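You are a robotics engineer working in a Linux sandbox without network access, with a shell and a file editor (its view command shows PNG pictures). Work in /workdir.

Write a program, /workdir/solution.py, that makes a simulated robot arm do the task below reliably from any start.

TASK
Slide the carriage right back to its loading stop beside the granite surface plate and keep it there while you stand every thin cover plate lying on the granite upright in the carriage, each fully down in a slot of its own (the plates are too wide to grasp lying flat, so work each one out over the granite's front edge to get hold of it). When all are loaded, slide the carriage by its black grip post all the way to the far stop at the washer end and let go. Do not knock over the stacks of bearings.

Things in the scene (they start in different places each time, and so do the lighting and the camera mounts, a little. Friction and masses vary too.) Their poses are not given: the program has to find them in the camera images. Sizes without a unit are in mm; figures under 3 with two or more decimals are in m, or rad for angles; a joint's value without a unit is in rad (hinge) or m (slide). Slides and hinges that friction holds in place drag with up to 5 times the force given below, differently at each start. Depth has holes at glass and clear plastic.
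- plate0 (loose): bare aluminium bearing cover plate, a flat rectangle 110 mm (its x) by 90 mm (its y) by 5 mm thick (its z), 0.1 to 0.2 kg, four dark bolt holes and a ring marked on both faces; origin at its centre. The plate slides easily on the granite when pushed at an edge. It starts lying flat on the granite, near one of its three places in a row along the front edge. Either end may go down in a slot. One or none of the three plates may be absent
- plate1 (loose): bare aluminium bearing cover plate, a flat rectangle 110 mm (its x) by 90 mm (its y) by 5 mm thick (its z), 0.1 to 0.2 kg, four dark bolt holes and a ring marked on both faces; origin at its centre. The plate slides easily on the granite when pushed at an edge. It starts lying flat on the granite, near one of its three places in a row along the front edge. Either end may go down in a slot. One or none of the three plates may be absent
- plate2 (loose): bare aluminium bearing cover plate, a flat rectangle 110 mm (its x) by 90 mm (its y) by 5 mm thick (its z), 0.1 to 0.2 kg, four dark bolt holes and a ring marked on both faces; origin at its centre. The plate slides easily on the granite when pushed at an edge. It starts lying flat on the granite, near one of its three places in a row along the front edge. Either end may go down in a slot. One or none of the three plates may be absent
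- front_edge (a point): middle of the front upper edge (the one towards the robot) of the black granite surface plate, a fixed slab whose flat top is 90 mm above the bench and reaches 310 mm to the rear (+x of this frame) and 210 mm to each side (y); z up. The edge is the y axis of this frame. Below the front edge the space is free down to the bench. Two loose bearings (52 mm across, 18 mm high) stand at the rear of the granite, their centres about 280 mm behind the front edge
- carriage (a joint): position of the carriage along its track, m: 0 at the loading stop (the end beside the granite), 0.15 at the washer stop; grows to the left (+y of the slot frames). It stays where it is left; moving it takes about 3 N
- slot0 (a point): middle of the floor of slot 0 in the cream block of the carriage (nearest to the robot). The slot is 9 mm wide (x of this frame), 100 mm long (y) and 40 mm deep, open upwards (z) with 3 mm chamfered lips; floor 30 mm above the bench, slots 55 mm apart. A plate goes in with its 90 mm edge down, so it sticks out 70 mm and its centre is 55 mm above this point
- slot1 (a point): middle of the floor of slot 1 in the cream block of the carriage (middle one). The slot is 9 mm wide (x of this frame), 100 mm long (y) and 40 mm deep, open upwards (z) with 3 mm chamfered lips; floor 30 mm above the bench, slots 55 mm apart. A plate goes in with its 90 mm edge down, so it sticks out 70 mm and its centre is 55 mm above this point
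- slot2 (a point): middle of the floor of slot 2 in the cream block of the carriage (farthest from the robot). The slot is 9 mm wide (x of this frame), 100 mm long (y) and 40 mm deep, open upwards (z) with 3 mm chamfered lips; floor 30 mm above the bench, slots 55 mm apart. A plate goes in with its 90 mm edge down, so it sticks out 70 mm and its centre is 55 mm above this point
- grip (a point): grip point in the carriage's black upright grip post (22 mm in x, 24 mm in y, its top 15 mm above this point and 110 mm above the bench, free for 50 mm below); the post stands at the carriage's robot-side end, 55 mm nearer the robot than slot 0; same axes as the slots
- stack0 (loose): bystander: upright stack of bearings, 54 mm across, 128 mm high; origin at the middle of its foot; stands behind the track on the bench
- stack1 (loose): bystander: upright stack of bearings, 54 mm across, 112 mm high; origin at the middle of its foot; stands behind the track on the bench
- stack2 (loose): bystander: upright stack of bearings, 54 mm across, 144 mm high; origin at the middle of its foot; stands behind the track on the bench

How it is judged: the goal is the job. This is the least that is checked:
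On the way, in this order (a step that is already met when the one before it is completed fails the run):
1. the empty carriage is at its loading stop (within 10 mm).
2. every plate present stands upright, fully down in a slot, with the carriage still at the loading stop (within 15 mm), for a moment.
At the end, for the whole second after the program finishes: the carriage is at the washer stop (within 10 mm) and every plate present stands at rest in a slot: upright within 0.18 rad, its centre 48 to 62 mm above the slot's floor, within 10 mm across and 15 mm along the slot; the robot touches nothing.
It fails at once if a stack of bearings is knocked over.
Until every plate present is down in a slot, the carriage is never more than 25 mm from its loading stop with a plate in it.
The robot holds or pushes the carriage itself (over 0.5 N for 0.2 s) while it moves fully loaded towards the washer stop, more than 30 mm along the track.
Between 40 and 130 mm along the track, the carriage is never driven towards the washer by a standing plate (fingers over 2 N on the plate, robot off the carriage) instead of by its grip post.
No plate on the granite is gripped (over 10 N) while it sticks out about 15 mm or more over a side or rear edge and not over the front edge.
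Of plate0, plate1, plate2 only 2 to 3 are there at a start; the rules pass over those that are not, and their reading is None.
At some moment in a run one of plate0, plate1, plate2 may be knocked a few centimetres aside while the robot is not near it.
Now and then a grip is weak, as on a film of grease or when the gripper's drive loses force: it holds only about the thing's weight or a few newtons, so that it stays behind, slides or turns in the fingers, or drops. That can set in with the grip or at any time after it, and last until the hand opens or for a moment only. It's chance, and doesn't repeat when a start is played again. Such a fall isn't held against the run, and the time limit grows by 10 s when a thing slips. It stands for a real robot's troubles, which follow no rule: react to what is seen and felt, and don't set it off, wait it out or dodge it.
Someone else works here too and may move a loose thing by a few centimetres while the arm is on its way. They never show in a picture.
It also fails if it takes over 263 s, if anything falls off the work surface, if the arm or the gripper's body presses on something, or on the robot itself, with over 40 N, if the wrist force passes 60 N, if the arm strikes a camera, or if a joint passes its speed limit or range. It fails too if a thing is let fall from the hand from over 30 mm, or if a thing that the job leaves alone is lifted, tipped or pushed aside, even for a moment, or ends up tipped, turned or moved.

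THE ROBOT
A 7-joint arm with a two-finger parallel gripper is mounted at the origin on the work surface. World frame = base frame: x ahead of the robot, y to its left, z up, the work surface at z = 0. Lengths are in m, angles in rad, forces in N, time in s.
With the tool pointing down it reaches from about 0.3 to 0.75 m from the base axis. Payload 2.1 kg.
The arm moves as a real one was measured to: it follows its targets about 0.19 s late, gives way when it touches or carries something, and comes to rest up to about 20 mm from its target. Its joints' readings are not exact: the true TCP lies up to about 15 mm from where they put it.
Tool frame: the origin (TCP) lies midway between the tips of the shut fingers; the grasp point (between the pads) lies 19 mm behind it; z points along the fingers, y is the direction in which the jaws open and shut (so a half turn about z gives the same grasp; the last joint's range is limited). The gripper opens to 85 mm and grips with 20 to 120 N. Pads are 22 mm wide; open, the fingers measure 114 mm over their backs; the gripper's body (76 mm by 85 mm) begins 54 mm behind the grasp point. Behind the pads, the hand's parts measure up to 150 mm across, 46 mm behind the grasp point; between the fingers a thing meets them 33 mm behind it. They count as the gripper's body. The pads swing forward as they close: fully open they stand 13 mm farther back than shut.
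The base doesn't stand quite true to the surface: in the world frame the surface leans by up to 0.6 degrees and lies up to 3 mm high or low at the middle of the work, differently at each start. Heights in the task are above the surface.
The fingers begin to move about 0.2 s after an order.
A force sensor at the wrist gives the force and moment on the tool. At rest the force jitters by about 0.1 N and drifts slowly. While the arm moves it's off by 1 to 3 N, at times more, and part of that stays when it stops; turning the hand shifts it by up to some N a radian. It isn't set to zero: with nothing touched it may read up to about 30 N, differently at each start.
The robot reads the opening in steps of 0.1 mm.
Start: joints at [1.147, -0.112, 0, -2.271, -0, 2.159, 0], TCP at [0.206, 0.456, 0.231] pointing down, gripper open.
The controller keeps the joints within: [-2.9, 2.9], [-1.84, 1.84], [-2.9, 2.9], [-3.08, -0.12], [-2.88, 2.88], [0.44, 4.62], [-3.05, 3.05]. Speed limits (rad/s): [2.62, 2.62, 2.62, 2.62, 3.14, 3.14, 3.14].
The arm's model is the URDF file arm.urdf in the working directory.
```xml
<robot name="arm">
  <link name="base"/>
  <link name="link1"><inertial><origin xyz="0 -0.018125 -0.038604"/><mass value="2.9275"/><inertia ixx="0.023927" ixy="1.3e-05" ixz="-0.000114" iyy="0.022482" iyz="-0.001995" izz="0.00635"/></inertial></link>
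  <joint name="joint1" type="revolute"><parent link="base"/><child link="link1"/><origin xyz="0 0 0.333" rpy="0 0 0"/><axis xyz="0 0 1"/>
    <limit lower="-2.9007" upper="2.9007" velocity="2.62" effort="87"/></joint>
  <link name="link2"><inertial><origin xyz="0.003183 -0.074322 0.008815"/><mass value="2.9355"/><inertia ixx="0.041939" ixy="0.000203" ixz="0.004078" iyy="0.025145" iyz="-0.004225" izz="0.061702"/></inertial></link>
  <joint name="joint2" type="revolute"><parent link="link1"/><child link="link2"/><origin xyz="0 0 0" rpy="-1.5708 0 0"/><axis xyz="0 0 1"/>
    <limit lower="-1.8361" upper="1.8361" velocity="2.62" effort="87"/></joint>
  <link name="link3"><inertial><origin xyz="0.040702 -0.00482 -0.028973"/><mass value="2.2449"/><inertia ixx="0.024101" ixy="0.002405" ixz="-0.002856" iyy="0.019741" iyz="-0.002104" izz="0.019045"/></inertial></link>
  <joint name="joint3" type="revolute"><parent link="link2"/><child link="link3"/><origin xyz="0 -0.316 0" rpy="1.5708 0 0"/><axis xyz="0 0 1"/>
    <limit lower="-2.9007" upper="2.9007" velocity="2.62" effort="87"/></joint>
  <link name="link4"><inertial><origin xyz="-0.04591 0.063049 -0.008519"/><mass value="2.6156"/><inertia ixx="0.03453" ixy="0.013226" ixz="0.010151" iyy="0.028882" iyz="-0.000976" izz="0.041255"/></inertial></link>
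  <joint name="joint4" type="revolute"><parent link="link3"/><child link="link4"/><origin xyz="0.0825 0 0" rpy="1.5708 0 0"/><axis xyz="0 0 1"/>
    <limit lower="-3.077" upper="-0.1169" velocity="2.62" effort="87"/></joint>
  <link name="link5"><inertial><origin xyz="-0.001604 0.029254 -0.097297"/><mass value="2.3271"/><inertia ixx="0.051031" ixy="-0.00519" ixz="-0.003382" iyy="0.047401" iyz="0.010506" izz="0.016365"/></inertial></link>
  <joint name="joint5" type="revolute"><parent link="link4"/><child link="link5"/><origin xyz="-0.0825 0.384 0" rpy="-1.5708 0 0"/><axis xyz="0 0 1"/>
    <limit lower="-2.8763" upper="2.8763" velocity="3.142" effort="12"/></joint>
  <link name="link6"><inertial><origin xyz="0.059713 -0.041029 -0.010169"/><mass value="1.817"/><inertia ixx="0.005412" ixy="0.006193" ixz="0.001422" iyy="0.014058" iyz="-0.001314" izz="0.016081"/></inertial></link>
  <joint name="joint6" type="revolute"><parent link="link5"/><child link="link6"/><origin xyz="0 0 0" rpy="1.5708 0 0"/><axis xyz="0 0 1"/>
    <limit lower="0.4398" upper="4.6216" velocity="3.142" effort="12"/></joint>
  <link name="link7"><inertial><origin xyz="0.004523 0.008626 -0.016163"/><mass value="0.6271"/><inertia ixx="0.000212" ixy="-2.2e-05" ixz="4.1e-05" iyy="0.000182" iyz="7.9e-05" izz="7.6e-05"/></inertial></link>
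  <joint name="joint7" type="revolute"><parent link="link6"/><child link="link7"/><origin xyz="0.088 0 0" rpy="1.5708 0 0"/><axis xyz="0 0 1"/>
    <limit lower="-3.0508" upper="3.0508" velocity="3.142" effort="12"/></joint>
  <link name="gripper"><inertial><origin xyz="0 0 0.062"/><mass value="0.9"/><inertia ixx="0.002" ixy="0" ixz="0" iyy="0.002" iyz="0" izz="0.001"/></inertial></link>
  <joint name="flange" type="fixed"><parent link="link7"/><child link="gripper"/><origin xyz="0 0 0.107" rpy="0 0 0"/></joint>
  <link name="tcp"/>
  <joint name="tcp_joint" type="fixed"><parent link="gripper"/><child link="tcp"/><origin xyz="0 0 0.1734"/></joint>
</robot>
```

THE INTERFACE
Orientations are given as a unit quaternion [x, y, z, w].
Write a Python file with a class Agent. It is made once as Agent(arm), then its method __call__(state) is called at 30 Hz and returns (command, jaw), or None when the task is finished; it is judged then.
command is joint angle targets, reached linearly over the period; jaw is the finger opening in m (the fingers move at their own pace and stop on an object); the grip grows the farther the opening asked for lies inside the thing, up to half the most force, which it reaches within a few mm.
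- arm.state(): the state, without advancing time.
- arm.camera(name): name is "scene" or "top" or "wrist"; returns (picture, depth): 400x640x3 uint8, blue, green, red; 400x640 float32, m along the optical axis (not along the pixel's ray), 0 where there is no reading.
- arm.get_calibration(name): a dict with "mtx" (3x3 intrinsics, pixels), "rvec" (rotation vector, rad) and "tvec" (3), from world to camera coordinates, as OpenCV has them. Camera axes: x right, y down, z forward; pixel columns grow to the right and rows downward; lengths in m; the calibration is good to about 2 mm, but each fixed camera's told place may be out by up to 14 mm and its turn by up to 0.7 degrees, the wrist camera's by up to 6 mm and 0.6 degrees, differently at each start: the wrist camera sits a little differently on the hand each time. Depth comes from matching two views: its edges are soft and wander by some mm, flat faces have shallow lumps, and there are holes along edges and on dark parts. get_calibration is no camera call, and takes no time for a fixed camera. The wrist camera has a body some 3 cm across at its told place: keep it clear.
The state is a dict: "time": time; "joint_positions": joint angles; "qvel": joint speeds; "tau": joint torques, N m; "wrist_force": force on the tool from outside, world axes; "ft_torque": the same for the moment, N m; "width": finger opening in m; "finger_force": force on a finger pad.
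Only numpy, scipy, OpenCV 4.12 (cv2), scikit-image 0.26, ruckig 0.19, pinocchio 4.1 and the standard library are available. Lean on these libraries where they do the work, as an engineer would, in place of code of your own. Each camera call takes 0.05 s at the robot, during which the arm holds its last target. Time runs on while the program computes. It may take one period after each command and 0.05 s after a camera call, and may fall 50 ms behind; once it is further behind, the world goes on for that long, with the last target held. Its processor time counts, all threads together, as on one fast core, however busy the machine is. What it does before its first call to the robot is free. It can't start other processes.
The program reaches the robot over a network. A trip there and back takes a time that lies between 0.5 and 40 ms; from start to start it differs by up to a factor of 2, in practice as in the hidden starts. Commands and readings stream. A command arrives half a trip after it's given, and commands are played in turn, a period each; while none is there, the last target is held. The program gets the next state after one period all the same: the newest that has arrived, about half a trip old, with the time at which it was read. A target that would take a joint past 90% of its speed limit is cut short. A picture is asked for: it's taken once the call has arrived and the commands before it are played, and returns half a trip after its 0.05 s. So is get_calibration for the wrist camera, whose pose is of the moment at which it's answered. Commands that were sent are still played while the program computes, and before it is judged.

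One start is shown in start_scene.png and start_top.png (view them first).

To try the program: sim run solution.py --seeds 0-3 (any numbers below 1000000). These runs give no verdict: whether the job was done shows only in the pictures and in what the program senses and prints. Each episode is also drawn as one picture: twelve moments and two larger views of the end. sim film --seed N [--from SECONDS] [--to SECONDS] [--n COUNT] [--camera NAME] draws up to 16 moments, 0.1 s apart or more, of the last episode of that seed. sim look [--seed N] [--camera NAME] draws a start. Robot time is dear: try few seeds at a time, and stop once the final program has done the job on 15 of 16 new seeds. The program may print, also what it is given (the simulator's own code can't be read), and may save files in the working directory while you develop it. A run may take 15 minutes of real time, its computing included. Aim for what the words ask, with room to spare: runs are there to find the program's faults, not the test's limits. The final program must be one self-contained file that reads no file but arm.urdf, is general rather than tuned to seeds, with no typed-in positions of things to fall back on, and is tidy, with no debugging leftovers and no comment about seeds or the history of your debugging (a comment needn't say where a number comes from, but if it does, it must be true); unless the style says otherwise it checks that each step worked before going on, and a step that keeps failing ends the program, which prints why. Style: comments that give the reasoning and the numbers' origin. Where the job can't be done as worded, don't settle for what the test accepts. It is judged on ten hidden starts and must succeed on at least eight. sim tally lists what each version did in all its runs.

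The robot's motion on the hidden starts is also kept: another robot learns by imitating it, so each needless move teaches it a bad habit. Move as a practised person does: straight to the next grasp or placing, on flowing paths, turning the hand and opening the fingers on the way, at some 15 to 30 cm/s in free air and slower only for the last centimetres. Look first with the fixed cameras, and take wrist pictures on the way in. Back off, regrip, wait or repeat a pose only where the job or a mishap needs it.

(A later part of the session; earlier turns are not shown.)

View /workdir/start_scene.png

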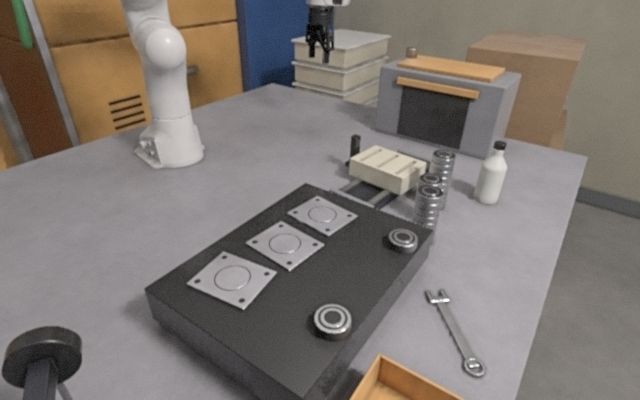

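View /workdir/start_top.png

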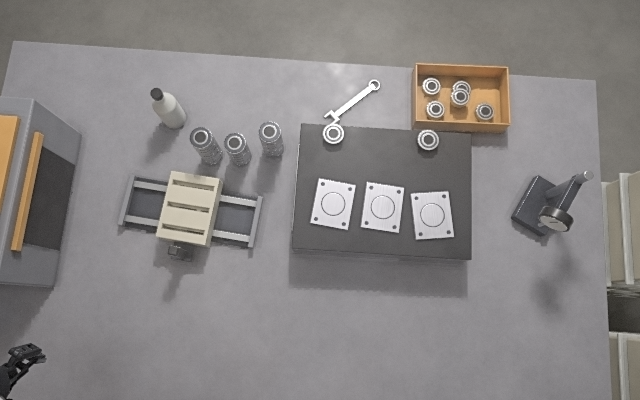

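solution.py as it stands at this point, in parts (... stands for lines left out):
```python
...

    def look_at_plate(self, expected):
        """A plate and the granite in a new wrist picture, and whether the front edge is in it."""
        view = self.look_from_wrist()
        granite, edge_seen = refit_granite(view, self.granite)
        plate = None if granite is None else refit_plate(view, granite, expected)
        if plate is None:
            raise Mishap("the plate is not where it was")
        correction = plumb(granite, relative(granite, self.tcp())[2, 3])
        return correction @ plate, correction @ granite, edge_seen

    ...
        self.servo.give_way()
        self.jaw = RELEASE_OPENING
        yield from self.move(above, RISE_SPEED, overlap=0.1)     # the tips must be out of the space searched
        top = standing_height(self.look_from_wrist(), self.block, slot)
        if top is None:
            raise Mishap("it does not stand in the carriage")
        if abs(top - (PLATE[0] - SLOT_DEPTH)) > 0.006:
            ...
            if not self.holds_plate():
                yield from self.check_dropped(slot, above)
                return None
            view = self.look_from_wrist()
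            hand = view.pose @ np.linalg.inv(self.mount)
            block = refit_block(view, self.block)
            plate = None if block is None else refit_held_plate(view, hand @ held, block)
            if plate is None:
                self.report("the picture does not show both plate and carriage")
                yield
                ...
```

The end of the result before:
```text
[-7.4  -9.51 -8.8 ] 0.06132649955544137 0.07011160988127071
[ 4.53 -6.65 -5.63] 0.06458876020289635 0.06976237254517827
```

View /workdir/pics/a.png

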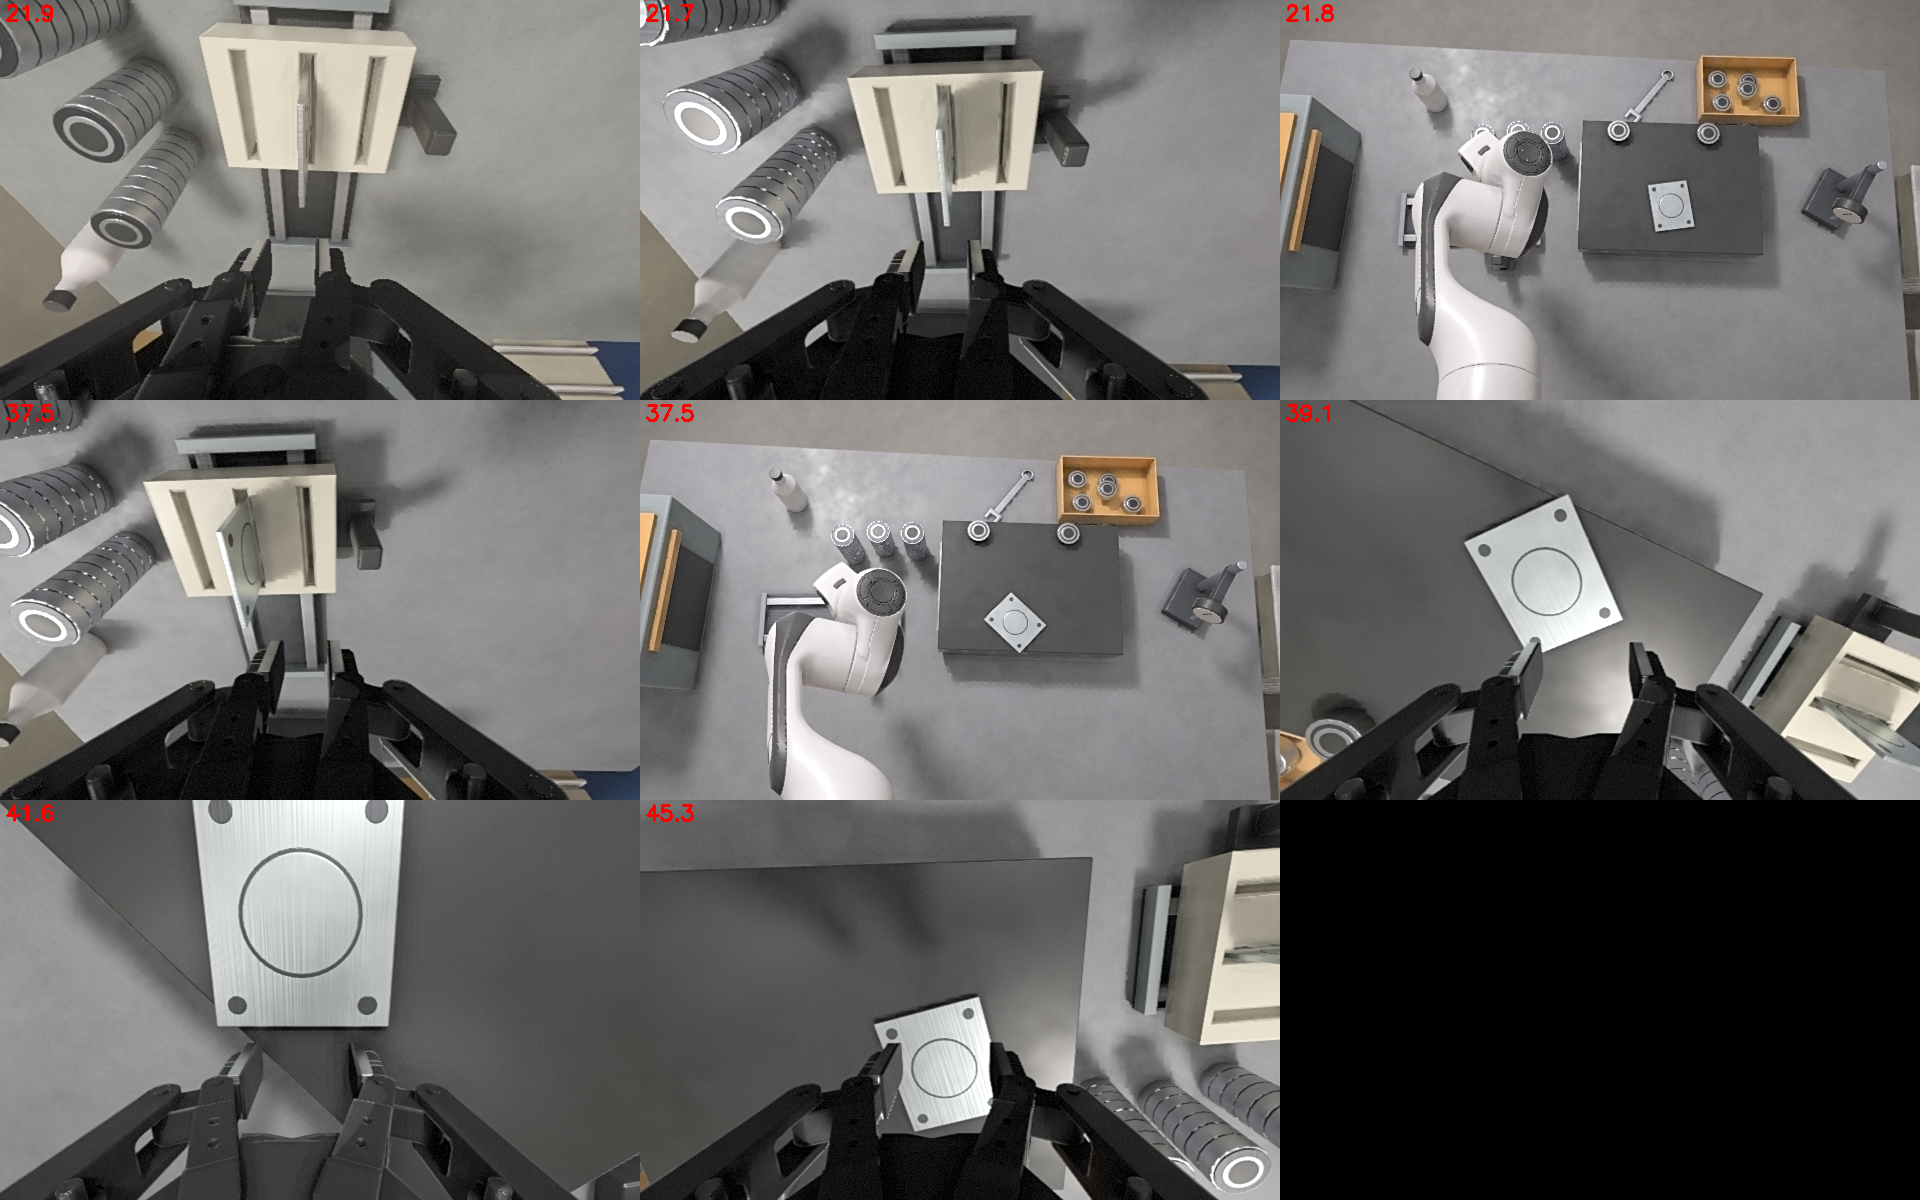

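```bash
cd /workdir; python - <<'E'
s=open('solution.py').read()
a='''        top = standing_height(self.look_from_wrist(), self.block, slot)
'''
assert a in s
s=s.replace(a,'''        view = self.look_from_wrist()
        block = refit_block(view, self.block)
        if block is None:
            raise Failure("the carriage is not recognised; the dropped plate may lie on it")
        top = standing_height(view, block, slot)
''')
open('solution.py','w').write(s)
E
sed -n '225,1000p' solution.py | head -330
```

```bash
cd /workdir; sed -n '555,1100p' solution.py
```

```text

    def command(self, path, state):
        before, q, after = (path.joints(ahead) for ahead in (-DT, 0.0, DT))
        speed, acceleration = (after - before) / (2 * DT), (after - 2 * q + before) / DT ** 2
        flange, tcp = self.kin.jacobian(q, self.kin.flange), self.kin.jacobian(q, self.kin.tcp)
        compliance = np.linalg.inv(self.JOINT_SPRING + flange.T @ self.FLANGE_SPRING @ flange)
        damper = self.JOINT_DAMPER + flange.T @ self.FLANGE_DAMPER @ flange

        error = self.error(state)
        if len(self.contacts):
            rows = self.contacts @ tcp
            error -= compliance @ rows.T @ np.linalg.solve(rows @ compliance @ rows.T, rows @ error)
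        self.trim += self.INTEGRAL_GAIN * DT * np.linalg.solve(compliance, error)
        self.trim = np.clip(self.trim, -1.5 * self.FRICTION, 1.5 * self.FRICTION)

        torque = (damper @ speed
                  + pin.crba(self.kin.model, self.kin.data, q) @ acceleration
                  + 0.97 * self.FRICTION * np.tanh((speed + self.UNSTICK_GAIN * error) / 0.006)
                  + self.HAND_WEIGHT * (tcp[2] + flange[2]) / 2 + self.TORQUE_OFFSET
                  + tcp[:3].T @ self.push + self.trim)

        # During a picture the path waits, but the arm runs on into the lead of its last target.
        last_time, _, last_speed = self.history[-1]
        held = max(state["time"] - last_time - 1.5 * DT, 0.0)
        self.coast = self.coast * np.exp(-DT / self.LAG) + last_speed * self.LAG * (1 - np.exp(-held / self.LAG))
        self.history.append((max(state["time"], last_time + 1e-4), q + self.coast, speed))
        return np.clip(q + compliance @ torque + self.PROPORTIONAL_GAIN * error, self.kin.LOWER - 0.09, self.kin.UPPER + 0.09)


# ---------------------------------------------------------------------------- vision

def pose_of_camera(calibration):
    to_camera = turn(*np.ravel(calibration["rvec"]))
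    to_camera[:3, 3] = np.ravel(calibration["tvec"])
    return np.linalg.inv(to_camera)


def tip_setback(opening):
    """How far the fingertips stand behind the TCP: they swing on an arc, 13 mm at 85 mm."""
    return 0.013 * (opening / 0.085) ** 2.4


class View:
    """A picture and its depth, with the camera's pose."""

    def __init__(self, picture, depth, matrix, pose):
        self.picture, self.matrix, self.pose = picture, matrix, pose
        self.depth = cv2.medianBlur(depth, 3)       # closes single-pixel holes

    def project(self, points):
        """Pixel columns and rows of points."""
        pixels = transform(np.linalg.inv(self.pose), points) @ self.matrix.T
        ahead = np.maximum(pixels[..., 2], 1e-3)
        return (pixels[..., 0] / ahead).astype(np.float32), (pixels[..., 1] / ahead).astype(np.float32)

    def lift(self, frame, columns, rows, depth):
        """The points that pixels show, in a frame's coordinates."""
        rays = np.stack([columns, rows, np.ones_like(depth)], -1) @ np.linalg.inv(self.matrix).T
        return transform(relative(frame, self.pose), rays * depth[..., None])

    def cloud(self, frame, step):
        rows, columns = np.nonzero(self.depth[::step, ::step])
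        return self.lift(frame, columns * step, rows * step, self.depth[rows * step, columns * step])

    def heights(self, frame, spots, level=0.0):
        """Height in the frame of what is seen towards spots (x, y, level); NaN if nothing is."""
        points = np.concatenate([spots, np.full_like(spots[..., :1], level)], -1)
        columns, rows = self.project(transform(frame, points))
        depth = cv2.remap(self.depth, columns, rows, cv2.INTER_NEAREST)
        return np.where(depth > 0, self.lift(frame, columns, rows, depth)[..., 2], np.nan)

    def greys(self, frame, spots):
        """Brightness of the picture at spots (x, y, 0) of a frame."""
        points = np.concatenate([spots, np.zeros_like(spots[..., :1])], -1)
        return cv2.remap(self.picture, *self.project(transform(frame, points)), cv2.INTER_LINEAR).mean(-1)


def grid(low, high, pitch):
    """Spots (x, y) that cover a rectangle, x along the first index."""
    axes = [np.arange(a, b, pitch) for a, b in zip(low, high)]
    return np.stack(np.meshgrid(*axes, indexing="ij"), -1)


def outline_of(size):
    """Spots along a rectangle's sides (+x, -x, +y, -y), short of the corners, and their normals."""
    normals = np.repeat([[1.0, 0], [-1, 0], [0, 1], [0, -1]], 40, axis=0)
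    along = np.tile(np.linspace(-0.44, 0.44, 40), 4)[:, None]
    return (normals / 2 + np.abs(normals[:, ::-1]) * along) * size, normals


def settle_on_plane(view, frame, size, tolerance=0.0012, reach=0.025, step=4, ledge=0.0):
    """Raise and tilt a frame on to the flat face of this size that is seen near its xy plane.

    Things `ledge` thick may lie on the face, and from close by they may cover most of it.
    """
    points = view.cloud(frame, step)
    points = points[(np.abs(points) < np.r_[size / 2, reach]).all(1)]
    if len(points) < 100:
        return None
    points = points[::len(points) // 2000 + 1]
    terms, z = np.c_[points[:, :2], np.ones(len(points))], points[:, 2]
    triples = np.random.default_rng(0).integers(len(points), size=(80, 3))
    planes = (np.linalg.pinv(terms[triples]) @ z[triples][..., None])[..., 0]
    planes = np.vstack([planes, planes - (0, 0, ledge)])
    heights = z - planes @ terms.T
    support = (np.abs(heights) < tolerance).sum(1) + 0.9 * (np.abs(heights - ledge) < tolerance).sum(1)
    plane = planes[np.argmax(support * (np.hypot(*planes[:, :2].T) < 0.08))]
    for _ in range(3):
        flat = z - ledge * (z - terms @ plane > ledge / 2)
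        on = np.abs(terms @ plane - flat) < tolerance
        plane = np.linalg.lstsq(terms[on], flat[on])[0]
    return frame @ shift(z=plane[2]) @ turn(x=plane[1], y=-plane[0])


def match_rectangles(evidence, spots, size, angles, least):
    """Rectangles in a map that is +1 on them, -1 beside them and 0 where that is unknown.

    Returns their poses in the map's frame, best first. A score of 1 is a full inside with a
    free 8 mm margin all round; touching neighbours spoil only a part of that.
    """
    pitch = spots[1, 0, 0] - spots[0, 0, 0]
    half = int((np.hypot(*size) / 2 + 0.012) / pitch)
    cells = (np.stack(np.indices((2 * half + 1,) * 2), -1) - half) * pitch
    scores = []
    for angle in angles:
        outside = (np.abs(cells @ turn(z=angle)[:2, :2]) - size / 2).max(-1)
        inner, margin = outside < 0, (outside >= 0) & (outside < 0.008)
        kernel = (inner / inner.sum() - margin / margin.sum()) / 2
        scores.append(cv2.filter2D(evidence.astype(np.float32), -1, kernel, borderType=cv2.BORDER_CONSTANT))
    best, best_angle = np.max(scores, 0), np.argmax(scores, 0)
    found = []
    while best.max() > least:
        cell = np.unravel_index(best.argmax(), best.shape)
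        found.append(shift(*spots[cell]) @ turn(z=angles[best_angle[cell]]))
        best[np.linalg.norm(spots - spots[cell], axis=-1) < 0.8 * size.min()] = 0
    return found


def fit_outline(view, frame, size, drop, searches):
    """Slide and turn a frame on a rectangular top face until its outline lies on the depth edges.

    The edge is taken where the surface falls `drop` below the face. Depth makes things look
    somewhat too large or small, so a common growth is fitted along with the pose. Returns
    the frame and the share of each side (+x, -x, +y, -y) that was seen where it should be.
    """
    outline, normals = outline_of(size)
    moments = outline[:, 0] * normals[:, 1] - outline[:, 1] * normals[:, 0]
    terms = np.c_[normals, moments, np.ones(len(normals))]
    for search in searches:
        steps = np.linspace(-search, search, 61)
        heights = view.heights(frame, outline[:, None] + steps[:, None] * normals[:, None], -drop)
        inside = np.where(np.isnan(heights), 0.5, heights > -drop)
        clear = ~(heights > 0.001 + drop).any(1) & (np.isnan(heights).mean(1) < 0.3)
        seen = clear & (inside[:, :3] == 1).all(1) & (inside[:, -3:] == 0).all(1)
        offsets = (2 * inside.mean(1) - 1) * search
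        # On a side turned away from the camera it is the upper edge that ends the face.
        eye = relative(frame, view.pose)[:3, 3]
        offsets -= drop * np.maximum(((outline - eye[:2]) * normals).sum(1), 0) / eye[2]
        weights = seen.astype(float)
        for _ in range(5):
            prior = np.diag([0.05, 0.05, 1e-4, 3.0])    # keeps what is not seen as it was
            change = np.linalg.solve(terms.T * weights @ terms + prior, terms.T * weights @ offsets)
            misfit = np.abs(offsets - terms @ change)
            weights = seen / (1 + (misfit / (0.15 * search)) ** 2)
        frame = frame @ shift(*change[:2]) @ turn(z=change[2])
    return frame, (seen & (misfit < 0.3 * search)).reshape(4, -1).mean(1)


def fingertip_correction(view, opening):
    """The shift of the wrist camera's told place that puts the pads where the picture has them.

    The view's pose is in the tool frame. Edges of the two pads are laid over the picture, and
    the shift with the most contrast across them is searched, coarse to fine.
    """
    starts, ends = [], []
    tip = -tip_setback(opening)
    for side in (-1, 1):
        face, back = side * opening / 2, side * (opening / 2 + PAD_THICKNESS)
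        for start, end in (((-PAD_HALF, face, tip), (PAD_HALF, face, tip)),
                           ((-PAD_HALF, face, tip), (-PAD_HALF, back, tip)),
                           ((PAD_HALF, face, tip), (PAD_HALF, face, tip - 0.015)),
                           ((-PAD_HALF, back, tip), (-PAD_HALF, back, tip - 0.015))):
            starts.append(start)
            ends.append(end)
    starts, ends = np.array(starts), np.array(ends)
    points = (starts[:, None] + np.linspace(0.15, 0.85, 6)[:, None] * (ends - starts)[:, None]).reshape(-1, 3)
    runs = np.array(view.project(ends)) - view.project(starts)
    across = np.repeat((runs[::-1] * [[1], [-1]] / np.hypot(*runs)).T, 6, axis=0)
    grey = np.log(cv2.cvtColor(view.picture, cv2.COLOR_BGR2GRAY).astype(np.float32) + 20)
    best = np.zeros(3)
    for pitch, count, blur in ((0.001, 7, 1.5), (0.00025, 5, 0.7)):
        smooth = cv2.GaussianBlur(grey, (0, 0), blur)
        gradient = np.dstack([cv2.Sobel(smooth, -1, 1, 0), cv2.Sobel(smooth, -1, 0, 1)])
        shifts = best + (np.indices((2 * count + 1,) * 3).reshape(3, -1).T - count) * pitch
        seen = cv2.remap(gradient, *view.project(points - shifts[:, None]), cv2.INTER_LINEAR)
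        best = shifts[np.argmax(np.sqrt(np.abs((seen * across).sum(-1))).sum(1))]
    return shift(*best - (0, 0, 0.0016))    # the mean over many mounts: the pad model's own bias


def find_bench(view):
    """The bench's plane, seen over the ground that the arm covers ahead of it."""
    ahead = shift(x=0.5)
    bench = settle_on_plane(view, ahead, np.array([0.5, 1.0]), tolerance=0.004, reach=0.04)
    if bench is None:
        raise Failure("the top camera does not show the bench")
    return bench @ np.linalg.inv(ahead)


WORKSPACE = grid((0.25, -0.65), (1.0, 0.65), 0.004)
SQUARELY = np.radians(np.arange(-20, 21, 4))    # fixtures face the robot, roughly


def find_face(view, bench, height, size, name):
    """The centre of the rectangular face of this size at this height, in the top picture."""
    frame = bench @ shift(z=height)
    heights = view.heights(frame, WORKSPACE)
    evidence = np.where(np.isnan(heights), 0, np.where(np.abs(heights) < 0.011, 1, -1))
    found = match_rectangles(evidence, WORKSPACE, size, SQUARELY, 0.55)
    if not found:
        raise Failure(f"the top camera does not show the {name}")
    return fit_outline(view, frame @ found[0], size, 0.020, (0.025, 0.015))[0]


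def carriage_position(view, block):
    """The carriage's way from the loading stop, or None if no end of its track is seen."""
    spots = grid((-0.05, -0.28), (0.05, 0.28), 0.002)
    heights = view.heights(block @ shift(z=-BLOCK_HEIGHT), spots, 0.015)
    # The end stops are 25 mm high and span the track, which is lower between its rails.
    raised = (heights > 0.013) & (heights < 0.04)
    profile = cv2.blur(raised.mean(0)[None], (5, 1))[0]
    ways = np.arange(-0.008, TRAVEL + 0.008, 0.001)
    scores = sum(np.interp(stop - ways, spots[0, :, 1], profile) for stop in END_STOPS)
    return ways[scores > 0.9 * scores.max()].mean() if scores.max() > 0.5 else None


def plates_from_above(view, granite):
    """The plates on the granite, in its frame, from the top picture.

    From so far away depth hardly shows their 5 mm, but they are brighter than the stone. So is
    glare, which however is wider than a plate and has no sharp outline.
    """
    frame = granite @ shift(z=PLATE_THICKNESS)
    spots = grid(-GRANITE / 2 - (0.06, 0.03), GRANITE / 2 + 0.03, 0.003)
    grey, heights = view.greys(frame, spots), view.heights(frame, spots)
    on_top = np.abs(heights) < 0.012
    smooth = np.where(on_top, cv2.blur(grey, (3, 3)), np.median(grey[on_top]))
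    stone = cv2.morphologyEx(smooth, cv2.MORPH_OPEN, np.ones((45, 45)))     # 135 mm
    evidence = np.where(on_top & (grey > 1.2 * stone + 15), 1, -1) * ~(heights > 0.05)  # the arm may hide some

    def outlined(pose):
        outline, normals = outline_of(PLATE)
        inner, outer = (outline + side * 0.005 * normals for side in (-1, 1))
        across = np.stack([inner, outer])
        on_stone = np.abs(view.heights(frame @ pose, across)[1]) < 0.012
        greys = view.greys(frame @ pose, across)
        return np.mean(on_stone & (greys[0] > 1.12 * greys[1] + 5)) > 0.4

    found = match_rectangles(evidence, spots, PLATE, np.radians(np.arange(-90, 90, 5)), 0.5)
    return [shift(z=PLATE_THICKNESS) @ pose for pose in found if outlined(pose)]


def bearings_from_above(view, granite):
    """The centres (x, y) of the loose bearings on the granite, in its frame."""
    spots = grid((0.0, -GRANITE[1] / 2), GRANITE / 2 + (0.02, 0.0), 0.002)
    heights = view.heights(granite, spots, 0.014)
    raised = ((heights > 0.010) & (heights < 0.03)).astype(np.uint8)
    _, _, stats, centres = cv2.connectedComponentsWithStats(cv2.medianBlur(raised, 5))
    large = stats[1:, cv2.CC_STAT_AREA] * 0.002 ** 2 > BEARING_RADIUS ** 2
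    return spots[0, 0] + centres[1:, ::-1][large] * 0.002


def refit_granite(view, granite):
    """The granite in a wrist picture, or None; and whether its front edge was seen."""
    granite = settle_on_plane(view, granite, GRANITE, ledge=PLATE_THICKNESS)
    if granite is None:
        return None, False
    granite, sides = fit_outline(view, granite, GRANITE, 0.004, (0.045, 0.010))
    return granite, sides[1] > 0.15


def refit_plate(view, granite, expected):
    """The top face of the plate that is nearest to the expected one in a wrist picture, or None."""
    guess = relative(granite, expected)
    frame = granite @ shift(*guess[:2, 3], PLATE_THICKNESS)
    spots = grid((-0.17, -0.17), (0.17, 0.17), 0.0034)
    heights = view.heights(frame, spots)
    evidence = 1.0 * (np.abs(heights) < PLATE_THICKNESS / 2) - (heights < -PLATE_THICKNESS / 2)
    angles = yaw_of(guess) + np.radians(np.arange(-42, 43, 6))
    found = [pose for pose in match_rectangles(evidence, spots, PLATE, angles, 0.42)
             if distance(pose, np.eye(4)) < 0.11]
    if not found:
        return None
    nearest = min(found, key=lambda pose: distance(pose, np.eye(4)))
    plate, sides = fit_outline(view, frame @ nearest, PLATE, PLATE_THICKNESS / 2, (0.012, 0.007))
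    return plate if min(sides[:2].sum(), sides[2:].sum()) > 0.25 else None


def refit_block(view, block):
    """The top of the carriage's block in a wrist picture, or None."""
    block = settle_on_plane(view, block, BLOCK + 0.03, reach=0.02, step=3)
    if block is None:
        return None
    spots = grid((-0.13, -0.11), (0.13, 0.11), 0.003)
    heights = view.heights(block, spots)
    evidence = 1.0 * (np.abs(heights) < 0.004) - (heights < -0.004)
    found = match_rectangles(evidence, spots, BLOCK, np.radians([-3, 0, 3]), 0.3)
    if not found:
        return None
    block, sides = fit_outline(view, block @ found[0], BLOCK, 0.004, (0.008, 0.006))
    return block if min(sides[:2].sum(), sides[2:].sum()) > 0.25 else None


def refit_block_by_post(view, block):
    """The block, placed by its post: coming in to the post, the fingers hide its sides."""
    top = block @ shift(GRIP_POINT[0], 0, POST_HEIGHT - BLOCK_HEIGHT)
    points = view.cloud(top, 2)
    on_hand = np.linalg.norm(points - relative(top, view.pose)[:3, 3], axis=1) < 0.17
    points = points[(np.abs(points) < (0.055, 0.06, 0.028)).all(1) & ~on_hand]
    if len(points) < 60:
        return None
    points = points[points[:, 2] > np.percentile(points[:, 2], 90) - 0.003]
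    top, sides = fit_outline(view, top @ shift(*np.median(points, 0)), POST, 0.004, (0.006,))
    block = block @ shift(*relative(block, top)[:3, 3] - (GRIP_POINT[0], 0, POST_HEIGHT - BLOCK_HEIGHT))
    block = settle_on_plane(view, block, BLOCK, reach=0.008, step=3)
    if block is None:
        return None
    return fit_outline(view, block, BLOCK, 0.004, (0.010, 0.006))[0]


def refit_held_plate(view, expected, block):
```

```text
    """The plate in the hand, which may have slid or turned in its own plane; or None.

    The camera sees it edge-on: depth in the plate's middle plane draws its upper edge and its
    near side. They are found as the turn at which the points pile up in the fewest lines.
    """
    middle = expected @ shift(z=-PLATE_THICKNESS / 2)
    points = view.cloud(middle, 1)
    points = points[(np.abs(points) < (0.10, 0.10, 0.0015)).all(1)]
    points = points[transform(relative(block, middle), points)[:, 2] > 0.005]
    points = np.unique(np.round(points[:, :2] / 0.0007), axis=0) * 0.0007   # even out near and far
    if len(points) < 60:
        return None

    def piles(values):
        return np.convolve(np.bincount(np.round((values + 0.15) / 0.0005).astype(int)), [1, 2, 3, 2, 1], "same")

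    def sharpness(angle):
        return sum((piles(values) ** 2.0).sum() for values in (points @ turn(z=angle)[:2, :2]).T)

    angle = max(np.radians(np.arange(-44, 44.1, 0.5)), key=sharpness)
    down, across = (points @ turn(z=angle)[:2, :2]).T
    upper = piles(down).argmax() * 0.0005 - 0.15
    if np.ptp(across[np.abs(down - upper) < 0.002]) < 0.03:
        return None
    near = np.percentile(across[(down > upper - 0.002) & (down < upper + PLATE[0])], 10)
    return expected @ turn(z=angle) @ shift(upper + PLATE[0] / 2, near + PLATE[1] / 2)


def standing_height(view, block, slot):
    """The highest point of a plate that stands in or on a slot; None if there is none."""
    points = view.cloud(block @ shift((slot - 1) * SLOT_PITCH, 0, 0.07), 2)
    points = points[(np.abs(points) < (0.02, 0.06, 0.04)).all(1)]
    return 0.07 + np.percentile(points[:, 2], 95) if len(points) > 40 else None


# ---------------------------------------------------------------------------- pushing plates
# `lying` is the pose of a plate's top face in the frame of the granite's centre. Plates are only
# ever pushed at their edges: on their top the pads grip hardly better than the granite does.

OVERHANG = 0.040        # leaves the plate's centre 15 mm behind the edge
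HOOK_OPENING = 0.048    # two fingertips this far apart steer the plate that they push
CORNER_OPENING = 0.026
LANDING_GAP = 0.008     # between plate and fingertips when these come down
GRASP_YAW = 0.14        # more askew, a fingertip's corner would meet the granite's front
TURN_RATE = 5.0         # rad/m: 32 mm of lever against friction at corners 71 mm out allows 6

# `contact` lies, in the plate's frame, midway between the pushing tips, with x away from the plate.
Push = namedtuple("Push", "contact opening goal")


def overhang_of(lying):
    """How far a square-lying plate with this centre sticks out over the front edge."""
    return (PLATE[0] - GRANITE[0]) / 2 - lying[0, 3]


def can_grasp(lying):
    return abs(yaw_of(lying)) < GRASP_YAW and overhang_of(lying) > OVERHANG - 0.002


def edge_push(lying, quarter, way, angle):
    """A push on one of the four edges (0: the rear one) along an arc that turns the plate."""
    contact = turn(z=quarter * np.pi / 2) @ shift(PLATE[quarter % 2] / 2)
    chord = -way * (lying @ contact @ turn(z=angle / 2))[:3, 0]
    return Push(contact, HOOK_OPENING, shift(*chord) @ lying @ turn(z=angle))


def corner_push(lying, side):
    """A push 50 mm forwards with a rear corner caught between the tips.

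    It needs little room behind the plate. The corner stays caught only if the push aims
    within some 20 degrees of the centre, so the plate goes a little sideways as well.
    """
    contact = shift(PLATE[0] / 2, side * PLATE[1] / 2) @ turn(z=side * np.pi / 4) @ shift(-CORNER_OPENING / 2)
    return Push(contact, CORNER_OPENING, lying @ shift(-0.050, -side * 0.022))


def landing_room(lying, push, others, bearings):
    """The least distance from where the fingertips come down to a bearing or another plate."""
    ys = np.outer((-1, 1), (push.opening / 2, push.opening / 2 + PAD_THICKNESS)).ravel()
    tips = transform(lying @ push.contact,
                     np.array([(x, y, 0) for x in LANDING_GAP + np.linspace(0, 2 * PAD_HALF, 5) for y in ys]))
    room = [np.linalg.norm(tips[:, :2] - centre, axis=1).min() - BEARING_RADIUS for centre in bearings]
    room += [(np.abs(transform(np.linalg.inv(other), tips)[:, :2]) - PLATE / 2).max(1).min() for other in others]
    return min(room, default=1.0)


def plan_push(lying, others, bearings):
    """The push that brings a plate out to be grasped or, if none does, one that prepares for it."""
    def room(push):
        return landing_room(lying, push, others, bearings)

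    yaw, forward = yaw_of(lying), max(OVERHANG - overhang_of(lying), 0.0)
    angle = -np.clip(yaw, -TURN_RATE * forward, TURN_RATE * forward)
    if abs(yaw) < 0.55 and abs(yaw + angle) < GRASP_YAW:
        draw = edge_push(lying, 0, forward / np.cos(yaw + angle / 2), angle)
        y = draw.goal[1, 3]     # a plate near a side edge is taken inwards on the way
        draw.goal[1, 3] += np.clip(np.clip(y, -0.14, 0.14) - y, -0.2 * forward, 0.2 * forward)
        if room(draw) > 0.007:
            return draw
        pushes = [corner_push(lying, side) for side in (-1, 1)] if forward > 0.06 else []
    else:
        angle = -np.clip(yaw, -0.6, 0.6)
        pushes = [edge_push(lying, quarter, abs(angle) / TURN_RATE, angle) for quarter in range(4)]
        # The plate has to end well on the granite and off the others, within the last joint's range.
        pushes = [push for push in pushes
                  if -0.13 < push.goal[0, 3] < 0.03 and abs(push.goal[1, 3]) < 0.16
                  and all(distance(push.goal, other) > 0.11 for other in others)
                  and abs(yaw_of(lying @ push.contact)) < 2.4]
    if not pushes or max(map(room, pushes)) < 0.0:
        raise Failure("a plate lies where the fingers have no room to push it out")
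    return max(pushes, key=room)


def tips_at(contact, opening, gap, height):
    """The hand pointing down, its tips `gap` from a contact and this high over the granite."""
    edge = contact @ shift(gap, 0, height - PLATE_THICKNESS)
    # Upright, the hand reaches 0.8 m; beyond 0.76 m it leans outwards on the tips' near edge.
    radius = np.hypot(*edge[:2, 3])
    outward = edge[:2, 0] @ edge[:2, 3] / radius
    lean = np.clip((radius - 0.76) / (0.26 * outward), 0.0, 0.6) if outward > 0.1 else 0.0
    return edge @ turn(y=-lean) @ shift(PAD_HALF, 0, -tip_setback(opening)) @ DOWN


# ---------------------------------------------------------------------------- the job

TRAVEL_SPEED = 0.28
RISE_SPEED = 0.20
NEAR_SPEED = 0.14
PUSH_SPEED = 0.10
TOUCH_SPEED = 0.03

BITE = 0.029            # of the fingertips into the overhang; the rest keeps them off the granite
POST_OPENING = 0.055
GRASP_OPENING = 0.036
RELEASE_OPENING = 0.024     # narrow, for the next plate stands 55 mm away
CLEAR_HEIGHT = 0.105        # of the TCP over the block: above standing plates and the stacks
CARRY_HEIGHT = 0.062        # of a plate over the lips, so that it swings in above the post
TRIES = 4

# Postures to start the inverse kinematics from. For the level hand the wrist is rolled over,
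# since its offset would otherwise hang below the hand and meet the bench.
DOWN_POSTURE = np.array([0.0, 0.45, 0.0, -1.85, 0.0, 2.3, 0.0])
LEVEL_POSTURE = np.array([-0.9, 0.55, -0.1, -2.55, 1.9, 1.5, 1.6])
SLOT_POSTURE = np.array([0.1, 0.3, 0.0, -2.1, 0.45, 2.3, -1.6])


class Mishap(Exception):
    """A try at a plate went wrong in a way that a fresh look may put right."""


def over_post(block, height=0.0):
    """The hand at the post, its jaws along the track: it pushes even if the grip is weak."""
    return block @ shift(*GRIP_POINT) @ shift(z=height - PAD_CENTRE + 0.002) @ DOWN


def plumb(frame, drop):
    """The shift that corrects a level frame in a wrist picture for going down to it by `drop`.

    The picture shows level things tilted by a degree or two. That is mostly the hand's own
    tilt, which the joint readings miss, so the true way down is the base's vertical.
    """
    return shift(*frame[:2, 2] * drop)


def grasp_of(plate):
    """The level hand's pose on a plate's overhang, in the frame of the plate's top face.

    The hand comes in from the right: 35 degrees off the line from the base, the wrist stays
    clear of the robot's column, and 20 degrees off the plate the camera sees the plate's side.
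    Beyond 38 degrees the plate's end would meet the palm.
    """
    azimuth = np.arctan2(plate[1, 3], plate[0, 3])
    slant = np.clip(azimuth + np.radians(35) - yaw_of(plate), np.radians(20), np.radians(38))
    level = turn(z=slant) @ turn(x=np.pi / 2) @ turn(y=np.pi / 2)
    return shift(BITE - PLATE[0] / 2, 0, -PLATE_THICKNESS / 2) @ level


def in_slot(block, slot, height):
    """The pose of an upright plate whose lower edge is this high above a slot's lips."""
    centre = block @ shift((slot - 1) * SLOT_PITCH, 0, height + PLATE[0] / 2)
    return centre @ turn(y=np.pi / 2) @ shift(z=PLATE_THICKNESS / 2)


class Agent:
    """The job is a generator that plans strokes and yields once for every control period."""

    def __init__(self, arm):
        self.arm = arm
        self.kin = Kinematics()
        self.state = arm.state()
        self.path = Path(self.kin, self.state["joint_positions"])
        self.servo = Servo(self.kin, self.state["joint_positions"])
        self.jaw = self.state["width"]
        self.force_offset = self.state["wrist_force"]
        self.forces = deque(maxlen=12)
        self.plates, self.bearings = [], []     # on the granite, as last seen from the top
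        self.edge_known = False     # whether the wrist camera has seen the granite's front edge
        self.script = self.job()

    def __call__(self, state):
        self.state = state
        self.forces.append(state["wrist_force"])
        try:
            if np.linalg.norm(self.force() - self.force_offset) > 42:   # the job needs 25 N; 60 N is the limit
                raise Failure("the hand presses too hard on something")
            next(self.script)
        except StopIteration:
            return None
        except Failure as failure:
            self.report(f"giving up: {failure}")
            return None
        self.path.advance()
        return self.servo.command(self.path, self.state), self.jaw

    def report(self, message):
        print(f"{self.state['time']:.1f} s: {message}")

    # ---- senses

    def tcp(self):
        return self.kin.pose(self.state["joint_positions"])

    def force(self):
        return np.mean(list(self.forces)[-2:], 0)

    def holds_plate(self):
        return 0.002 < self.state["width"] < 0.010

    def look_from_top(self):
        images = self.arm.camera("top")
        self.state = self.arm.state()
        return View(*images, self.top["mtx"], pose_of_camera(self.top))

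    def look_from_wrist(self):
        """A wrist picture, posed by the joints as they were when it was taken."""
        before = self.state
        images = self.arm.camera("wrist")
        self.state = after = self.arm.state()
        course = CubicHermiteSpline([before["time"], after["time"]],
                                    [before["joint_positions"], after["joint_positions"]],
                                    [before["qvel"], after["qvel"]])
        taken = after["time"] - 0.054       # measured by passing a plate in both directions
        return View(*images, self.lens, self.kin.pose(course(taken)) @ self.mount)

    def look_at_plate(self, expected):
        """A plate and the granite in a new wrist picture, and whether the front edge is in it."""
        view = self.look_from_wrist()
        granite, edge_seen = refit_granite(view, self.granite)
        plate = None if granite is None else refit_plate(view, granite, expected)
        if plate is None:
            raise Mishap("the plate is not where it was")
        correction = plumb(granite, relative(granite, self.tcp())[2, 3])
        return correction @ plate, correction @ granite, edge_seen

    def list_things(self, view):
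        self.plates = plates_from_above(view, self.granite_from_top)
        bearings = bearings_from_above(view, self.granite_from_top)
        if len(bearings) >= len(self.bearings):     # fewer means that the arm hides one
            self.bearings = bearings

    def survey(self):
        """Calibrate the wrist camera on the fingertips, and find everything from the top."""
        wrist = self.arm.get_calibration("wrist")
        self.lens, told = wrist["mtx"], relative(self.tcp(), pose_of_camera(wrist))
        self.mount = fingertip_correction(View(*self.arm.camera("wrist"), self.lens, told), self.jaw) @ told
        self.top = self.arm.get_calibration("top")
        for _ in range(TRIES):
            view = self.look_from_top()
            bench = find_bench(view)
            self.granite_from_top = find_face(view, bench, GRANITE_HEIGHT, GRANITE, "granite")
            block = find_face(view, bench, BLOCK_HEIGHT, BLOCK, "carriage")
            way = carriage_position(view, block)
            self.list_things(view)
            if way is not None and len(self.plates) in (2, 3):
                return block, way
        raise Failure("the top camera does not show the track's ends and two or three plates")

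    # ---- motion

    def move(self, goal, speed, overlap=0.35, ramp=0.35, posture=None):
        """Go towards the goal, and return `overlap` s before it, for the next stroke to blend in."""
        self.path.add(goal, speed, ramp, posture)
        while self.path.remaining() > overlap:
            yield

    def probe(self, goal, speed, direction, threshold, overlap=-0.25, ramp=0.25):
        """Like move, but halts if something resists in this direction; tells whether it did."""
        rest = np.median(self.forces, 0)
        for _ in self.move(goal, speed, overlap, ramp):
            if (rest - self.force()) @ direction > threshold:
                self.halt()
                yield       # sends the relaxed target before a picture can hold the old one
                return True
            yield
        return False

    def halt(self):
        """Drop the rest of the path and let the arm rest where it is."""
        self.path.restart(self.kin.solve(self.tcp(), self.path.joints(), 4))
        self.servo.give_way(*np.eye(6))
        self.servo.push = np.zeros(3)

    def rise(self):
        """Start straight up, to where the hand is clear of everything on the work."""
        self.servo.give_way()
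        height = self.block[2, 3] + CLEAR_HEIGHT - self.path.goal[2, 3]
        if height > 0.005:
            yield from self.move(shift(z=height) @ self.path.goal, RISE_SPEED, overlap=0.25, ramp=0.3)

    def close(self):
        """Shut the fingers until they have stopped on something, or on each other."""
        self.jaw = 0.0
        start, widths = self.state["width"], deque(maxlen=3)
        for _ in range(60):
            widths.append(self.state["width"])
            if widths[0] < start - 0.002 and np.ptp(widths) < 0.0003:
                return
            yield

    def open(self, opening):
        """Open the fingers until they are well off what they held."""
        self.jaw = opening
        for _ in range(60):
            if self.state["width"] > opening - 0.012:
                return
            yield
        raise Failure("the fingers do not open")

    # ---- the carriage

    def push_carriage(self, along, way, rest):
        """Move the held post along the track until it is stopped; returns how far it went.

        The drag may be 3 to 15 N, so it is measured on the way: the arm is told to exert it,
        which keeps the hand upright, and the stop is a force clearly above it.
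        """
        self.halt()
        start = self.path.goal
        self.path.add(shift(*along * max(way - 0.008, 0.0)) @ start, NEAR_SPEED, 0.4)
        creeping, drags, push = False, [], 0.0
        while True:
            if not creeping and self.path.remaining() < 0.4:
                self.path.add(shift(*along * (way + 0.06)) @ start, TOUCH_SPEED, 0.3)
                creeping = True
            resistance = (rest - self.force()) @ along
            # If a weak grip is forced open, the post trails behind the TCP.
            gone = (self.tcp() - start)[:3, 3] @ along - max(self.state["width"] - POST[1], 0) / 2
            near_stop = gone > way - 0.012
            if gone > 0.003 and not near_stop:
                drags.append(resistance)
            drag = np.median(drags) if drags else 15.0
            stopped = resistance > (drag + 7 if near_stop else 28)
            if stopped or self.path.remaining() < -0.3:
                self.halt()
                return gone, stopped and near_stop
            push += 0.25 * (np.clip(resistance, 0, drag + 2) - push)
            self.servo.push = push * along
            yield

    def slide(self, block, way):
        """From above the post, slide the carriage by about `way` on to a stop, and let go there."""
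        sign, way = np.sign(way), abs(way)
        for _ in range(TRIES):
            self.jaw = POST_OPENING
            if (yield from self.probe(over_post(block), NEAR_SPEED, -block[:3, 2], 8.0, overlap=0.15, ramp=0.35)):
                problem = "the fingers do not get down beside the post"
            else:
                rest = np.median(self.forces, 0)
                yield from self.close()
                problem = "the post is not between the fingers"
                if abs(self.state["width"] - POST[1]) < 0.005:
                    start = self.tcp()
                    gone, at_stop = yield from self.push_carriage(sign * block[:3, 1], way, rest)
                    block = shift(*(self.tcp() - start)[:3, 3]) @ block
                    way -= gone
                    problem = None if at_stop else "the carriage does not reach its stop"
                yield from self.open(POST_OPENING)
            if problem is None:
                return block
            self.report(problem)
            self.servo.give_way()
            yield from self.move(over_post(block, 0.075), RISE_SPEED, overlap=0.0)
            block = self.find_post(block)
        raise Failure(problem)

    def approach_post(self, block):
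        yield from self.rise()
        self.jaw = POST_OPENING
        yield from self.move(over_post(block, 0.085), TRAVEL_SPEED, overlap=0.3, ramp=0.45, posture=DOWN_POSTURE)

    def find_post(self, block):
        for _ in range(TRIES):
            seen = refit_block_by_post(self.look_from_wrist(), block)
            if seen is not None:
                return seen
        raise Failure("the wrist camera does not show the grip post")

    # ---- the plates

    def hover_over(self, lying):
        """Come in over a plate, near enough to the front edge to have both in the picture."""
        x = min(lying[0, 3], 0.105 - GRANITE[0] / 2)
        above = self.granite @ shift(x, lying[1, 3], PLATE_THICKNESS) @ turn(z=np.clip(yaw_of(lying), -0.3, 0.3))
        self.jaw = HOOK_OPENING
        yield from self.move(tips_at(above, HOOK_OPENING, 0.004, 0.085), TRAVEL_SPEED, overlap=0.3, ramp=0.45,
                             posture=DOWN_POSTURE)
        plate, self.granite, edge_seen = self.look_at_plate(self.granite @ lying)
        self.edge_known |= edge_seen
        if not self.edge_known:
            raise Mishap("the granite's front edge is not in the picture")
        lying = relative(self.granite, plate)
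        return lying if abs(yaw_of(lying)) < np.pi / 2 else lying @ turn(z=np.pi)

    def push_plate(self, lying, push):
        """Set two fingertips down beside a plate and push it; returns where it should now lie."""
        def hand(pose, gap, height):
            return tips_at(self.granite @ pose @ push.contact, push.opening, gap, height)

        down = -self.granite[:3, 2]
        self.jaw = push.opening
        if abs(yaw_of(relative(self.path.goal, hand(lying, 0, 0)))) > 0.6 or overhang_of(lying) < -0.08:
            # With far to go or to turn, a straight way down would graze the plate or a bearing.
            yield from self.move(hand(lying, LANDING_GAP, 0.04), RISE_SPEED, overlap=0.2)
        if not (yield from self.probe(hand(lying, LANDING_GAP, 0.009), NEAR_SPEED, down, 6.0, 0.3, 0.35)):
            yield from self.probe(hand(lying, LANDING_GAP, -0.010), TOUCH_SPEED, down, 3.0)
        floor = (hand(lying, LANDING_GAP, 0.0) - self.tcp())[:3, 3] @ down
        # A second look, since a plate pushed off its centre would turn and could topple off.
        seen = relative(self.granite, self.look_at_plate(self.granite @ lying)[0])
        self.servo.give_way()
        if abs(floor) > 0.007 or distance(seen, lying) > 0.009 or abs(yaw_of(relative(seen, lying))) > 0.12:
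            self.report("the fingertips did not come down squarely at the plate")
            yield from self.move(hand(lying, LANDING_GAP, 0.045), RISE_SPEED, overlap=0.25, ramp=0.25)
            return seen
        height = floor + 0.0012     # off the granite, but well within the plate's 5 mm
        self.path.add(hand(lying, LANDING_GAP, height), NEAR_SPEED, 0.1)
        along = (self.granite @ (push.goal - lying))[:3, 3] / max(distance(push.goal, lying), 1e-3)
        if (yield from self.probe(hand(push.goal, 0.0, height), PUSH_SPEED, along, 12.0, 0.05, 0.4)):
            raise Mishap("the plate does not slide")
        yield from self.move(hand(push.goal, 0.004, 0.045), RISE_SPEED, overlap=0.25, ramp=0.25)
        return push.goal

    def work_out(self, lying, others):
        """Push a plate until it sticks out over the front edge; one push does as a rule."""
        for _ in range(TRIES + 2):
            if self.edge_known and can_grasp(lying):
                return lying
            lying = yield from self.hover_over(lying)
            if not can_grasp(lying):
                lying = yield from self.push_plate(lying, plan_push(lying, others, self.bearings))
        raise Mishap("the plate does not come out over the edge")

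    def pick(self, plate):
        """Swing the hand level in front of the plate, take it by the overhang and lift it.

        Returns the plate's pose in the tool frame.
        """
        def hand(back, height):
            return plate @ shift(z=height) @ grasp @ shift(z=-back)

        grasp = grasp_of(plate)
        self.jaw = GRASP_OPENING
        yield from self.move(hand(0.068, 0.088), TRAVEL_SPEED, overlap=0.48, ramp=0.5, posture=LEVEL_POSTURE)
        yield from self.move(hand(0.066, 0.055), NEAR_SPEED, overlap=0.38)      # the picture is taken on the way down
        expected, plate = plate, self.look_at_plate(plate)[0]
        off = relative(expected, plate)
        if off[0, 3] > 0.008 or abs(yaw_of(off)) > 0.2:
            raise Mishap("the plate does not stick out as it should")
        yield from self.move(hand(0.052, 0.0), NEAR_SPEED, overlap=0.3)
        blocked = yield from self.probe(hand(0.0, 0.0), PUSH_SPEED, self.path.goal[:3, 2], 6.0, 0.1, 0.35)
        if not blocked:
            self.servo.give_way(plate[:3, 2])
            yield from self.close()
        self.servo.give_way()
        if not self.holds_plate():
            yield from self.open(GRASP_OPENING)
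            yield from self.move(hand(0.06, 0.0), NEAR_SPEED, overlap=0.2)
            raise Mishap("the fingers did not get the plate")
        yield from self.move(hand(0.0, 0.075), RISE_SPEED, overlap=0.3, ramp=0.3)
        return np.linalg.inv(grasp)

    def lower_into(self, slot, held):
        """Lower the held plate through a slot's lips until it is stopped."""
        def hand(height):
            return in_slot(self.block, slot, height) @ np.linalg.inv(held)

        down = -self.block[:3, 2]
        self.servo.give_way()
        yield from self.move(hand(0.007), PUSH_SPEED, overlap=0.2)
        if (yield from self.probe(hand(-0.008), TOUCH_SPEED, down, 7.0, overlap=0.25)):
            return
        self.servo.give_way(*np.eye(3))     # from here on the slot guides the plate
        if (yield from self.probe(hand(0.004 - SLOT_DEPTH), 0.08, down, 7.0, overlap=0.25)):
            return
        if not (yield from self.probe(hand(-0.010 - SLOT_DEPTH), TOUCH_SPEED, down, 4.0)):
            self.halt()     # a weak grip lets the plate slide up without a force to feel
            yield

    def check_dropped(self, slot, above):
        """Look for a dropped plate in its slot; returns only if it has fallen fully into it."""
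        self.report("the plate slipped out of the fingers")
        self.servo.give_way()
        self.jaw = RELEASE_OPENING
        yield from self.move(above, RISE_SPEED, overlap=0.1)     # the tips must be out of the space searched
        view = self.look_from_wrist()
        block = refit_block(view, self.block)
        if block is None:
            raise Failure("the carriage is not recognised; the dropped plate may lie on it")
        top = standing_height(view, block, slot)
        if top is None:
            raise Mishap("it does not stand in the carriage")
        if abs(top - (PLATE[0] - SLOT_DEPTH)) > 0.006:
            raise Failure(f"a dropped plate lies cocked in slot {slot}, and the hand cannot right it")

    def place(self, slot, held):
        """Carry the plate to a slot and lower it, until a picture shows it fully down.

        Each round measures anew how the plate sits in the hand, so a slip is made up for.
        Returns the carriage's way from the loading stop in the last picture, if it can be told.
        """
        above = in_slot(self.block, slot, CARRY_HEIGHT) @ np.linalg.inv(held)
        yield from self.move(above, TRAVEL_SPEED, overlap=0.45, ramp=0.5, posture=SLOT_POSTURE)
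        yield from self.move(shift(z=-0.025) @ above, PUSH_SPEED, overlap=0.38)
        for _ in range(TRIES + 2):
            if not self.holds_plate():
                yield from self.check_dropped(slot, above)
                return None
            view = self.look_from_wrist()
            hand = view.pose @ np.linalg.inv(self.mount)
            block = refit_block(view, self.block)
            plate = None if block is None else refit_held_plate(view, hand @ held, block)
            if plate is None:
                self.report("the picture does not show both plate and carriage")
                yield
                continue
            off = relative(in_slot(block, slot, -SLOT_DEPTH), plate)
            if abs(off[0, 3]) < 0.004 and abs(off[1, 3]) < 0.010 and abs(yaw_of(off)) < 0.07:
                return carriage_position(view, block)
            lowest = -SLOT_DEPTH - off[0, 3] - abs(np.sin(yaw_of(off))) * PLATE[1] / 2    # corner, over the lips
            self.block, held = plumb(block, lowest) @ block, relative(hand, plate)
            if lowest < 0.008:
                self.report("the plate is not fully down; lifting it to aim again")
                yield from self.move(shift(z=0.014 - lowest) @ self.path.goal, PUSH_SPEED, overlap=0.1)
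            yield from self.lower_into(slot, held)
        raise Failure(f"the plate does not go down into slot {slot}")

    def load(self, slot):
```

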